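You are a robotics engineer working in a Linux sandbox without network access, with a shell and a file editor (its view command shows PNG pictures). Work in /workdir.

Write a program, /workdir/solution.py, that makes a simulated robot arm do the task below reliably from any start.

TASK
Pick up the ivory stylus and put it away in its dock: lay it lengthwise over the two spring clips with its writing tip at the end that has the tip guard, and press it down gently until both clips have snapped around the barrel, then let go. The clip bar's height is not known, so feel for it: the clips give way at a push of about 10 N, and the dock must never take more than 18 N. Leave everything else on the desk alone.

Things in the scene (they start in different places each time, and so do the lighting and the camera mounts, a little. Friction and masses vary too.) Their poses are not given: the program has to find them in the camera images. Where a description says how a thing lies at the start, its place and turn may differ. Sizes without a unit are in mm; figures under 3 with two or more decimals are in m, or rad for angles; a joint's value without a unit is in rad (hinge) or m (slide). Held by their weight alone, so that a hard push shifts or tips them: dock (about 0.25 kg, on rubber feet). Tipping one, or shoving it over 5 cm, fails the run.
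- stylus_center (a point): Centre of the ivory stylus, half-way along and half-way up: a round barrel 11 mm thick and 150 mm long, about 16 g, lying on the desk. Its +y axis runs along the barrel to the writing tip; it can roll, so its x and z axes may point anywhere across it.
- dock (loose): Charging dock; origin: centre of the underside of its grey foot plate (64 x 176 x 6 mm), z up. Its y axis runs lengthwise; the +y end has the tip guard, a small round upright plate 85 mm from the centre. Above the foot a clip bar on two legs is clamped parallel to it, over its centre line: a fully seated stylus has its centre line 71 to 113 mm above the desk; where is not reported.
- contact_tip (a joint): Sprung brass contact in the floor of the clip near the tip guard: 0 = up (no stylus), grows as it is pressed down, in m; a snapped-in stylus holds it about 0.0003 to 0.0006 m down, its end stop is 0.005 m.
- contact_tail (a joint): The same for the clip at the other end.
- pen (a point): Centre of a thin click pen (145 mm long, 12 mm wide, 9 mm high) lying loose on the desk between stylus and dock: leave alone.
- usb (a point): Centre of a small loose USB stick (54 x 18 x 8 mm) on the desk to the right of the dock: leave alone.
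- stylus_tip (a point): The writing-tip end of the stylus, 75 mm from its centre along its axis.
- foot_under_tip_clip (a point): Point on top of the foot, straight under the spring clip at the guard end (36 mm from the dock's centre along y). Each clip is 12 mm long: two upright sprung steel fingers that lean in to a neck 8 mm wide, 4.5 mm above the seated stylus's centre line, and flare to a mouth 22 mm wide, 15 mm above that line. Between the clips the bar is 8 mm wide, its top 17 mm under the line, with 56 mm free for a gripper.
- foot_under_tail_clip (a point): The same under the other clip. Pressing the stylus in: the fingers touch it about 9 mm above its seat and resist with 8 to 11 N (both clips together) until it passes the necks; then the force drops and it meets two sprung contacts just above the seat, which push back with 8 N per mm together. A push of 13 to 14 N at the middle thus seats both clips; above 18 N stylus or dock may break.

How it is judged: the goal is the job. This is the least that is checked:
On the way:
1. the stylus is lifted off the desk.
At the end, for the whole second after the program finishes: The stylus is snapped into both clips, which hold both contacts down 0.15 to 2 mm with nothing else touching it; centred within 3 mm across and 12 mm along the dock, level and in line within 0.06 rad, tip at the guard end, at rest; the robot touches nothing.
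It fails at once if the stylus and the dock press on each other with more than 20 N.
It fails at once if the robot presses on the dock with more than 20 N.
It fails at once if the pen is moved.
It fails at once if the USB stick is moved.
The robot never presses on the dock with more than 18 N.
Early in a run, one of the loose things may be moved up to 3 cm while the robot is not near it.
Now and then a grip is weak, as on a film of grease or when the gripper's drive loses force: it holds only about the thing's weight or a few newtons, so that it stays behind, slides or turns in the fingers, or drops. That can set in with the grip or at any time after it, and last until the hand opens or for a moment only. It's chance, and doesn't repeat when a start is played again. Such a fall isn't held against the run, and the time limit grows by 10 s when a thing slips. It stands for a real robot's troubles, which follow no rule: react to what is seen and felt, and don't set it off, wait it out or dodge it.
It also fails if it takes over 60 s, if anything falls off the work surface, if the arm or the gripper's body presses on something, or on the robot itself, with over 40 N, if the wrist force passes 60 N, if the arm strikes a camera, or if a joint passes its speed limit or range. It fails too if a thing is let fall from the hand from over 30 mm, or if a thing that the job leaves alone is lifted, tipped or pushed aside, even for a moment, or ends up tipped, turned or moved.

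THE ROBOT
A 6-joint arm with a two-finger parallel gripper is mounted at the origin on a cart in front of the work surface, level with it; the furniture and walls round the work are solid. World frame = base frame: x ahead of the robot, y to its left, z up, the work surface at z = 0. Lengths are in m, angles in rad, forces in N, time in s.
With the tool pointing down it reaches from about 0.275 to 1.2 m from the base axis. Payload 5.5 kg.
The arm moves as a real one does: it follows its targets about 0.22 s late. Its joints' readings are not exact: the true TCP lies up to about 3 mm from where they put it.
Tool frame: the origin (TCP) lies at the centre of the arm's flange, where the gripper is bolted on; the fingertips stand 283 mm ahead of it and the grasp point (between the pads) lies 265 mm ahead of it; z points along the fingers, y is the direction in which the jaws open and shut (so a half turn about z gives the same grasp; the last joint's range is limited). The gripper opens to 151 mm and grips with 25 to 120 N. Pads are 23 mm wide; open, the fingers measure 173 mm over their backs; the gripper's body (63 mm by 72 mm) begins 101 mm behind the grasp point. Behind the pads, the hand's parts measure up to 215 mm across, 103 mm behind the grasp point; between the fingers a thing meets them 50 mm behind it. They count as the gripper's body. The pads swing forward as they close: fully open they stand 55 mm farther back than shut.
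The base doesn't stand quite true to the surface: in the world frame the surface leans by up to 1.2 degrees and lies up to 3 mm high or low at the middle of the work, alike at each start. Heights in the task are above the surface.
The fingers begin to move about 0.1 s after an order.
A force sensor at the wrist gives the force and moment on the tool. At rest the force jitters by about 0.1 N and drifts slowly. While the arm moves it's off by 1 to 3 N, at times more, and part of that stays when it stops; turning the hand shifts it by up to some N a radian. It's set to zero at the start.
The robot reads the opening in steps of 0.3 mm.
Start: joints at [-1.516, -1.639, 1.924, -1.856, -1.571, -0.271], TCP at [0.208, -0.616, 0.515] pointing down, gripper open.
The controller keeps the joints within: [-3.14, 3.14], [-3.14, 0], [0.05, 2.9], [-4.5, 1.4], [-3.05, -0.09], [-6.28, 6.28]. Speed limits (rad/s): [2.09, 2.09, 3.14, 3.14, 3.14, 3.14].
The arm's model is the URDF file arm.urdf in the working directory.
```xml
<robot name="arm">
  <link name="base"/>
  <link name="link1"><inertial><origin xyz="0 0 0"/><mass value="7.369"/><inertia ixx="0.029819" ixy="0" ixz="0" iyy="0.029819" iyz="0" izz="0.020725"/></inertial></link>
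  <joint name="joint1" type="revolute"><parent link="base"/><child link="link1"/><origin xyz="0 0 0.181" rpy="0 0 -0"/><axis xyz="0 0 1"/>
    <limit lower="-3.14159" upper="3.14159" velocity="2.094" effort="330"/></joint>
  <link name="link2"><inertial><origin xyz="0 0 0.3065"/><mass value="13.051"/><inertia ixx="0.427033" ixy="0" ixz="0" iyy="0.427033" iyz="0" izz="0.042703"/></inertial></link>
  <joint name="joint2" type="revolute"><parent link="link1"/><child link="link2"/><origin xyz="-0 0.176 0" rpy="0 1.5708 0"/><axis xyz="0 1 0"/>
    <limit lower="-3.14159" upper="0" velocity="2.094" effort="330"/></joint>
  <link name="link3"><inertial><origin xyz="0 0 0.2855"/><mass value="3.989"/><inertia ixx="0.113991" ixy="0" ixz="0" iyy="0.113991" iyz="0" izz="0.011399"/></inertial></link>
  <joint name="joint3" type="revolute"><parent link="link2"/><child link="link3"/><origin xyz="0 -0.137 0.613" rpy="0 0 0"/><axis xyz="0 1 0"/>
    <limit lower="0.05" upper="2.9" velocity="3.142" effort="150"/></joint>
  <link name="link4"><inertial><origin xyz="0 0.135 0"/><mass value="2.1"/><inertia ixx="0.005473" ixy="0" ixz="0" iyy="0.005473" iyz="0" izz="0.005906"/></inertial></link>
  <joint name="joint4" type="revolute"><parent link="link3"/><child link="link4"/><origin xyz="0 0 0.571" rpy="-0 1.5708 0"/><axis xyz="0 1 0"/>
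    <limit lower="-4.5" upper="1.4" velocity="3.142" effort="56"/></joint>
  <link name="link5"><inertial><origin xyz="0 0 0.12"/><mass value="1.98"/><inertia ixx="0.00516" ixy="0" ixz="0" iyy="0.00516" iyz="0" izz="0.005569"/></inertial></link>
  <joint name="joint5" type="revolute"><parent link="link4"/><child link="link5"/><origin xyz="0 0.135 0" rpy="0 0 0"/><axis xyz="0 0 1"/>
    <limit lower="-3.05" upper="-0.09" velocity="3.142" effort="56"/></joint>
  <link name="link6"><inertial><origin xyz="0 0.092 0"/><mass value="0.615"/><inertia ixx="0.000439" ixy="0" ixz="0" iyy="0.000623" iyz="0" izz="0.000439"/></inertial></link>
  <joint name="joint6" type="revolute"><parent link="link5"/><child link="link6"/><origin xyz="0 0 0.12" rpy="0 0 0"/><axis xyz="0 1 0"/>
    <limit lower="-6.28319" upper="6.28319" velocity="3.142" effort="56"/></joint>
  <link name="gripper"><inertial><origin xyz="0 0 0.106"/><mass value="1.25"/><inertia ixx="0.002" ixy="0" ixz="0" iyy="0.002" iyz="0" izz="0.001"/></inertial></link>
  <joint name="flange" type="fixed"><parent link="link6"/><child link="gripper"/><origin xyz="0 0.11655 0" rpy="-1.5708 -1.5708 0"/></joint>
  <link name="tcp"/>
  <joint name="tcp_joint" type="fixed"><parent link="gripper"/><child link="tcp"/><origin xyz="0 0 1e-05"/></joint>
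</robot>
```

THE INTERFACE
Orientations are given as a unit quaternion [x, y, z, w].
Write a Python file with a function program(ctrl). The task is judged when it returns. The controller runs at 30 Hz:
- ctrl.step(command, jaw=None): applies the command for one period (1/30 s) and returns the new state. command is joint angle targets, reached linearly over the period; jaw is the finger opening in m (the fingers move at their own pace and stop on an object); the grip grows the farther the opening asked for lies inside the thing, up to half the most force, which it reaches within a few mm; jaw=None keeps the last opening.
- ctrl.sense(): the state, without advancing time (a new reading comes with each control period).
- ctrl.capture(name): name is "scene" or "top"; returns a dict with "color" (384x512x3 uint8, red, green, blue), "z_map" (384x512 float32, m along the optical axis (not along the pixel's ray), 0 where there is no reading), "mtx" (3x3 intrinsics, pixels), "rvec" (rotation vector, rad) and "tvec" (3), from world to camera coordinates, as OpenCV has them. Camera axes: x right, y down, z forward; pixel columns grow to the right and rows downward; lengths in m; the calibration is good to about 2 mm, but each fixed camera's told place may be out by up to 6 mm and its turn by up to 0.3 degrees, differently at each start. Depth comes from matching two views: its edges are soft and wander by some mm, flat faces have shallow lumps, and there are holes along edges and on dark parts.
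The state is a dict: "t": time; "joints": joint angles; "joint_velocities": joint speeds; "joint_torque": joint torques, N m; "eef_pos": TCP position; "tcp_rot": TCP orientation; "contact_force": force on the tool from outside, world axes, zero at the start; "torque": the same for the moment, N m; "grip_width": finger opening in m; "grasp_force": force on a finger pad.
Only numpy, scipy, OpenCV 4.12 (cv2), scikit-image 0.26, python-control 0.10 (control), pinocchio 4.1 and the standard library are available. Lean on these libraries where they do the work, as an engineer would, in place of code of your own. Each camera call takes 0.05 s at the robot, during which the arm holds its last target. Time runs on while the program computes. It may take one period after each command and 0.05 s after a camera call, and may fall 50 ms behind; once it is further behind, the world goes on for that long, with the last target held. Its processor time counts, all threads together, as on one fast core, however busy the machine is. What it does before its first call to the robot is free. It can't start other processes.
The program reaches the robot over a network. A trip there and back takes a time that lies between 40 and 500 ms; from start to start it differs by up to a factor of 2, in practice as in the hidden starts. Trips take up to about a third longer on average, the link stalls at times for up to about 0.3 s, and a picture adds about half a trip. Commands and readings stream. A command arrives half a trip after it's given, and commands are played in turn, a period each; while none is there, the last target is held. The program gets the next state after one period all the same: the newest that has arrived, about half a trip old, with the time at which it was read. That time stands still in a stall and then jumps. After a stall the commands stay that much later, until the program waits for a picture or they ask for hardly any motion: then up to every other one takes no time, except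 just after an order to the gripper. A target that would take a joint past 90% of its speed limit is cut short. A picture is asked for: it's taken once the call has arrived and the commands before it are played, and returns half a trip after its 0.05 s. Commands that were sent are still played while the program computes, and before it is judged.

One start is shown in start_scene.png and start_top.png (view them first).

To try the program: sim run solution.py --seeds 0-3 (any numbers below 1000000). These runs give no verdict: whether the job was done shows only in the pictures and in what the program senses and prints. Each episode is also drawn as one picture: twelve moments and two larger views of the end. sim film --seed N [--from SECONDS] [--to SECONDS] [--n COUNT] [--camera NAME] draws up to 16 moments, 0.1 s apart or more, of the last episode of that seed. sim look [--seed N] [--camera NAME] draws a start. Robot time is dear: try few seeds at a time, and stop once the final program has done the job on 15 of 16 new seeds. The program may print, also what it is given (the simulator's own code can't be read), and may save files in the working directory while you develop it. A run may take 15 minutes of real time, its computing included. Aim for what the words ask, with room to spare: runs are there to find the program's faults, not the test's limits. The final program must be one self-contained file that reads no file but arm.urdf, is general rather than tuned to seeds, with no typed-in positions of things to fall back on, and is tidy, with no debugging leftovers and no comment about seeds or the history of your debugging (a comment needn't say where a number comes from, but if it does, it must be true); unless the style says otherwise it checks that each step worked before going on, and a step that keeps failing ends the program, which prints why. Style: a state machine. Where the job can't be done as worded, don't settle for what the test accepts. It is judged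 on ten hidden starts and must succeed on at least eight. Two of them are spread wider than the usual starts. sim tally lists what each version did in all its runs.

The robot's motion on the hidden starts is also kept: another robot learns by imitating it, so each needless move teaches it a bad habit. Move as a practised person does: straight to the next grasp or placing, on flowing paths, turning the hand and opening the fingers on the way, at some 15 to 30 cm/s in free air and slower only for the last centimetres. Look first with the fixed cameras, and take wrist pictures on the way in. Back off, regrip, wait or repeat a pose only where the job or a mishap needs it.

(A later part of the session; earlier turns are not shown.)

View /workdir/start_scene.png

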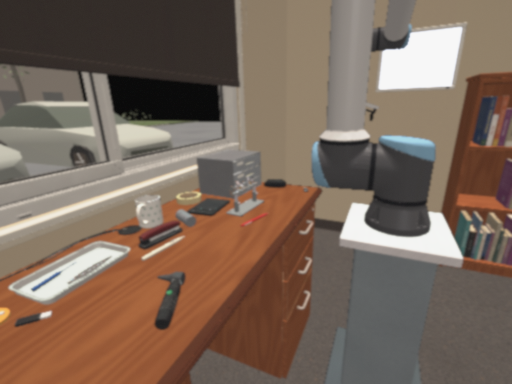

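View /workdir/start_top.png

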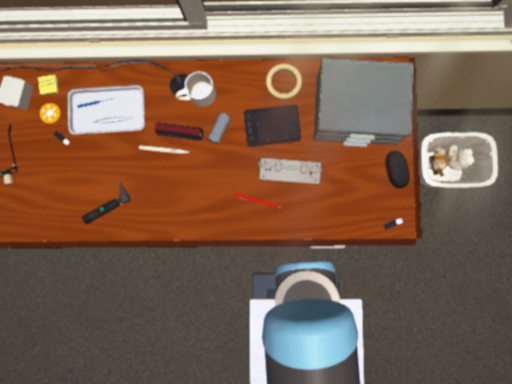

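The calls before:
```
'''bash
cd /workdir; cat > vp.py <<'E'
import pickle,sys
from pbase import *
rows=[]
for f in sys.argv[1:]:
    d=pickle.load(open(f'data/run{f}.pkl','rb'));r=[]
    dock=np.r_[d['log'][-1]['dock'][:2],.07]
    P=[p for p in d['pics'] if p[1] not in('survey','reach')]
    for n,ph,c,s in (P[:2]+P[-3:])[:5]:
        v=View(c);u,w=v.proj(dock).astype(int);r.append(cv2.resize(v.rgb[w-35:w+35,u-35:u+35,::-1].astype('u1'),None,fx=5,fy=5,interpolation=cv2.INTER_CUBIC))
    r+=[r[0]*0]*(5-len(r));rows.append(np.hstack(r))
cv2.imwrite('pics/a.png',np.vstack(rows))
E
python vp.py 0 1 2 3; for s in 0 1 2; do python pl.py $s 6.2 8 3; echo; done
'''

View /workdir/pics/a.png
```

```text
grasp 6.21 cmd [374.63  18.23 -99.22] tip [369.54  18.72 -61.3 ] F [-0.11 -0.11  0.39] M [0.02 0.   0.  ] 27.1 0.0
grasp 6.31 cmd [ 374.64   18.23 -104.77] tip [372.19  18.33 -71.99] F [-0.28  0.09 -0.36] M [ 0.01 -0.01  0.  ] 27.1 0.0
grasp 6.41 cmd [ 374.64   18.23 -106.73] tip [373.56  18.22 -83.42] F [ 0.24 -0.25 -0.74] M [ 0.01  0.01 -0.  ] 27.1 0.0
grasp 6.51 cmd [ 374.64   18.23 -106.99] tip [374.16  18.25 -93.19] F [-0.43  0.39 -1.15] M [-0.    0.03 -0.  ] 27.1 0.0
grasp 6.61 cmd [ 374.64   18.23 -106.99] tip [ 374.37   18.33 -100.1 ] F [ 0.16 -0.25 -1.18] M [0.02 0.04 0.01] 27.1 0.0
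grasp 6.71 cmd [ 374.64   18.23 -106.99] tip [ 374.48   18.34 -103.94] F [ 0.31 -0.46 -0.7 ] M [-0.01  0.05 -0.02] 27.1 0.0
grasp 6.81 cmd [ 374.64   18.23 -106.39] tip [ 374.55   18.3  -105.72] F [-0.1  -0.48 -0.66] M [ 0.02  0.04 -0.01] 27.1 0.0
grasp 6.91 cmd [ 374.64   18.23 -106.39] tip [ 374.6    18.26 -106.47] F [ 0.26 -0.02 -0.57] M [0.02 0.05 0.01] 24.7 0.0
grasp 7.01 cmd [ 374.64   18.23 -106.39] tip [ 374.61   18.26 -106.73] F [ 0.04 -0.31 -0.45] M [ 0.02  0.04 -0.02] 14.7 0.0
grasp 7.11 cmd [ 374.64   18.23 -106.39] tip [ 374.79   17.87 -106.22] F [-3.29  2.34 15.71] M [ 1.    1.46 -0.02] 5.8 48.0
carry 7.21 cmd [ 374.63   18.23 -105.7 ] tip [ 374.93   17.62 -105.93] F [-0.51 -0.98  5.51] M [-0.35  0.3   0.  ] 4.5 58.4
carry 7.31 cmd [ 374.44   18.22 -100.58] tip [ 374.91   17.7  -105.96] F [ 0.59 -0.93 -0.1 ] M [-0.1  -0.02 -0.01] 6.6 42.2
carry 7.41 cmd [372.51  18.13 -87.01] tip [ 374.64   18.21 -106.27] F [ 0.04 -0.09 -0.67] M [ 0.01  0.05 -0.01] 10.0 9.4
carry 7.51 cmd [365.05  17.76 -66.04] tip [ 374.5    18.31 -105.16] F [ 0.43 -0.18 -1.42] M [0.01 0.03 0.01] 10.0 10.3
carry 7.61 cmd [350.27  17.05 -43.83] tip [ 374.01   18.42 -100.36] F [ 0.48 -0.27 -2.19] M [ 0.02 -0.03 -0.01] 10.0 11.3
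carry 7.71 cmd [330.71  16.1  -24.68] tip [371.77  18.26 -89.41] F [ 1.35  0.15 -1.87] M [ 0.02 -0.1   0.  ] 10.0 11.3
carry 7.81 cmd [308.46  15.02  -8.76] tip [365.46  17.6  -72.61] F [ 1.75 -0.56 -1.48] M [ 0.02 -0.14  0.01] 10.0 11.3
carry 7.91 cmd [284.59  13.86   4.55] tip [353.76  16.58 -53.17] F [2.05 0.3  0.18] M [ 0.01 -0.12  0.  ] 10.0 11.3

grasp 6.22 cmd [315.76  -0.4  -78.8 ] tip [327.57  -5.74 -40.  ] F [ 0.59 -0.09  0.37] M [-0.   -0.04  0.  ] 27.1 0.0
grasp 6.33 cmd [315.74  -0.39 -84.75] tip [322.29  -3.63 -48.13] F [-0.36  0.35 -0.48] M [0.02 0.02 0.01] 27.1 0.0
grasp 6.42 cmd [315.74  -0.39 -86.85] tip [318.86  -2.09 -59.05] F [ 0.01 -0.72 -0.32] M [-0.    0.01 -0.02] 27.1 0.0
grasp 6.53 cmd [315.74  -0.39 -87.12] tip [317.1   -1.17 -69.71] F [-0.57 -0.14 -1.06] M [-0.03 -0.01 -0.01] 27.1 0.0
grasp 6.62 cmd [315.74  -0.39 -87.12] tip [316.3   -0.66 -77.88] F [ 0.04 -0.26 -1.28] M [-0.02 -0.02 -0.01] 27.1 0.0
grasp 6.72 cmd [315.74  -0.39 -87.12] tip [315.96  -0.42 -82.81] F [-0.43  0.22 -0.66] M [-0.03 -0.05 -0.01] 27.1 0.0
grasp 6.83 cmd [315.74  -0.39 -86.52] tip [315.82  -0.35 -85.3 ] F [ 0.11  0.01 -0.82] M [-0.02 -0.03 -0.01] 27.1 0.0
grasp 6.92 cmd [315.74  -0.39 -86.52] tip [315.77  -0.35 -86.38] F [ 0.19 -0.04 -0.75] M [-0.03 -0.04 -0.01] 27.1 0.0
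grasp 7.03 cmd [315.74  -0.39 -86.52] tip [315.75  -0.37 -86.81] F [ 0.13  0.   -0.64] M [-0.03 -0.05  0.01] 18.1 0.0
grasp 7.12 cmd [315.74  -0.39 -86.52] tip [315.76  -0.46 -86.71] F [ 1.09  3.41 13.62] M [ 1.34 -0.31 -0.01] 8.4 24.8
carry 7.22 cmd [315.74  -0.39 -86.3 ] tip [315.83  -1.11 -86.09] F [ 0.78 -0.14  6.51] M [-0.03 -0.41  0.01] 4.5 57.7
carry 7.33 cmd [315.67  -0.39 -83.16] tip [315.83  -1.1  -86.07] F [ 0.9  -1.21  4.61] M [-0.44 -0.44  0.  ] 4.5 57.6
carry 7.42 cmd [314.48  -0.39 -72.46] tip [315.81  -1.07 -86.07] F [ 0.68 -0.99  4.17] M [-0.46 -0.31  0.  ] 4.5 57.6
carry 7.53 cmd [308.46  -0.38 -53.32] tip [315.74  -0.75 -85.96] F [ 0.08  0.02 -1.1 ] M [-0.05 -0.04 -0.01] 4.5 57.3
carry 7.62 cmd [294.4   -0.37 -31.24] tip [315.63  -0.23 -84.17] F [ 0.29  0.13 -1.95] M [-0.02 -0.07 -0.01] 4.5 57.3
carry 7.72 cmd [276.29  -0.34 -13.39] tip [314.68  -0.1  -77.44] F [ 0.3  -0.12 -2.03] M [-0.01 -0.14 -0.01] 4.5 57.3
carry 7.83 cmd [258.76  -0.32  -0.62] tip [310.73  -0.32 -64.3 ] F [ 2.15  0.28 -0.83] M [-0.03 -0.24 -0.01] 4.5 57.3
carry 7.92 cmd [242.03  -0.3    9.2 ] tip [301.5   -0.87 -46.6 ] F [ 0.5   0.39 -0.29] M [-0.04 -0.2  -0.01] 4.5 57.3

grasp 6.21 cmd [340.57 160.35 -45.36] tip [341.52 159.69 -37.17] F [-0.05 -0.07 -0.01] M [ 0.01  0.01 -0.02] 27.1 0.0
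grasp 6.31 cmd [340.21 160.6  -55.8 ] tip [341.5  159.68 -37.32] F [ 0.09  0.12 -0.04] M [0.   0.01 0.01] 27.1 0.0
grasp 6.41 cmd [340.06 160.7  -69.2 ] tip [341.33 159.73 -38.36] F [-0.22 -0.02  0.12] M [-0.   -0.01 -0.  ] 27.1 0.0
grasp 6.51 cmd [340.02 160.73 -81.95] tip [341.07 159.91 -41.67] F [-0.05 -0.    0.68] M [ 0.02  0.   -0.01] 27.1 0.0
grasp 6.61 cmd [340.02 160.73 -90.94] tip [340.76 160.08 -48.43] F [-0.36 -0.14 -0.15] M [ 0.03 -0.   -0.01] 27.1 0.0
grasp 6.71 cmd [340.02 160.73 -95.42] tip [340.51 160.25 -58.53] F [ 0.4  -0.73 -0.31] M [ 0.01  0.02 -0.01] 27.1 0.0
grasp 6.81 cmd [340.02 160.73 -96.66] tip [340.33 160.44 -70.15] F [ 0.52 -0.96  0.32] M [ 0.03  0.   -0.01] 27.1 0.0
grasp 6.91 cmd [340.02 160.73 -96.75] tip [340.13 160.6  -80.77] F [ 0.05  0.3  -0.14] M [-0.    0.01 -0.02] 27.1 0.0
grasp 7.01 cmd [340.02 160.73 -96.75] tip [340.02 160.74 -88.45] F [ 0.15 -0.36 -0.63] M [ 0.02  0.   -0.01] 27.1 0.0
grasp 7.10 cmd [340.02 160.73 -96.75] tip [339.96 160.81 -92.74] F [ 0.09  0.08 -0.46] M [ 0.03 -0.01 -0.01] 27.1 0.0
grasp 7.21 cmd [340.02 160.73 -96.15] tip [339.97 160.81 -95.18] F [ 0.1  -0.04 -0.13] M [ 0.01 -0.   -0.03] 27.1 0.0
grasp 7.31 cmd [340.02 160.73 -96.15] tip [339.99 160.77 -96.11] F [0.17 0.04 0.02] M [ 0.02 -0.   -0.01] 26.3 0.0
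grasp 7.41 cmd [340.02 160.73 -96.15] tip [340.   160.76 -96.47] F [ 0.22  0.29 -0.12] M [ 0.02 -0.01 -0.  ] 16.6 0.0
grasp 7.51 cmd [340.02 160.73 -96.15] tip [340.13 160.51 -96.15] F [-2.41  2.63 13.25] M [ 1.09  0.97 -0.02] 7.4 33.8
carry 7.61 cmd [340.01 160.73 -95.93] tip [340.35 160.12 -95.7 ] F [-0.21 -0.35  6.97] M [-0.08  0.19 -0.02] 4.5 57.7
carry 7.71 cmd [339.95 160.7  -92.8 ] tip [340.34 160.13 -95.68] F [ 0.1  -0.58  5.37] M [-0.33  0.   -0.01] 4.5 57.6
carry 7.81 cmd [338.86 160.19 -82.13] tip [340.34 160.14 -95.68] F [ 0.27 -1.17  4.65] M [-0.43 -0.09  0.  ] 4.5 57.5
carry 7.91 cmd [333.33 157.59 -63.08] tip [340.27 160.29 -95.6 ] F [ 0.37 -0.26  1.26] M [-0.13 -0.11 -0.02] 4.5 57.3
```

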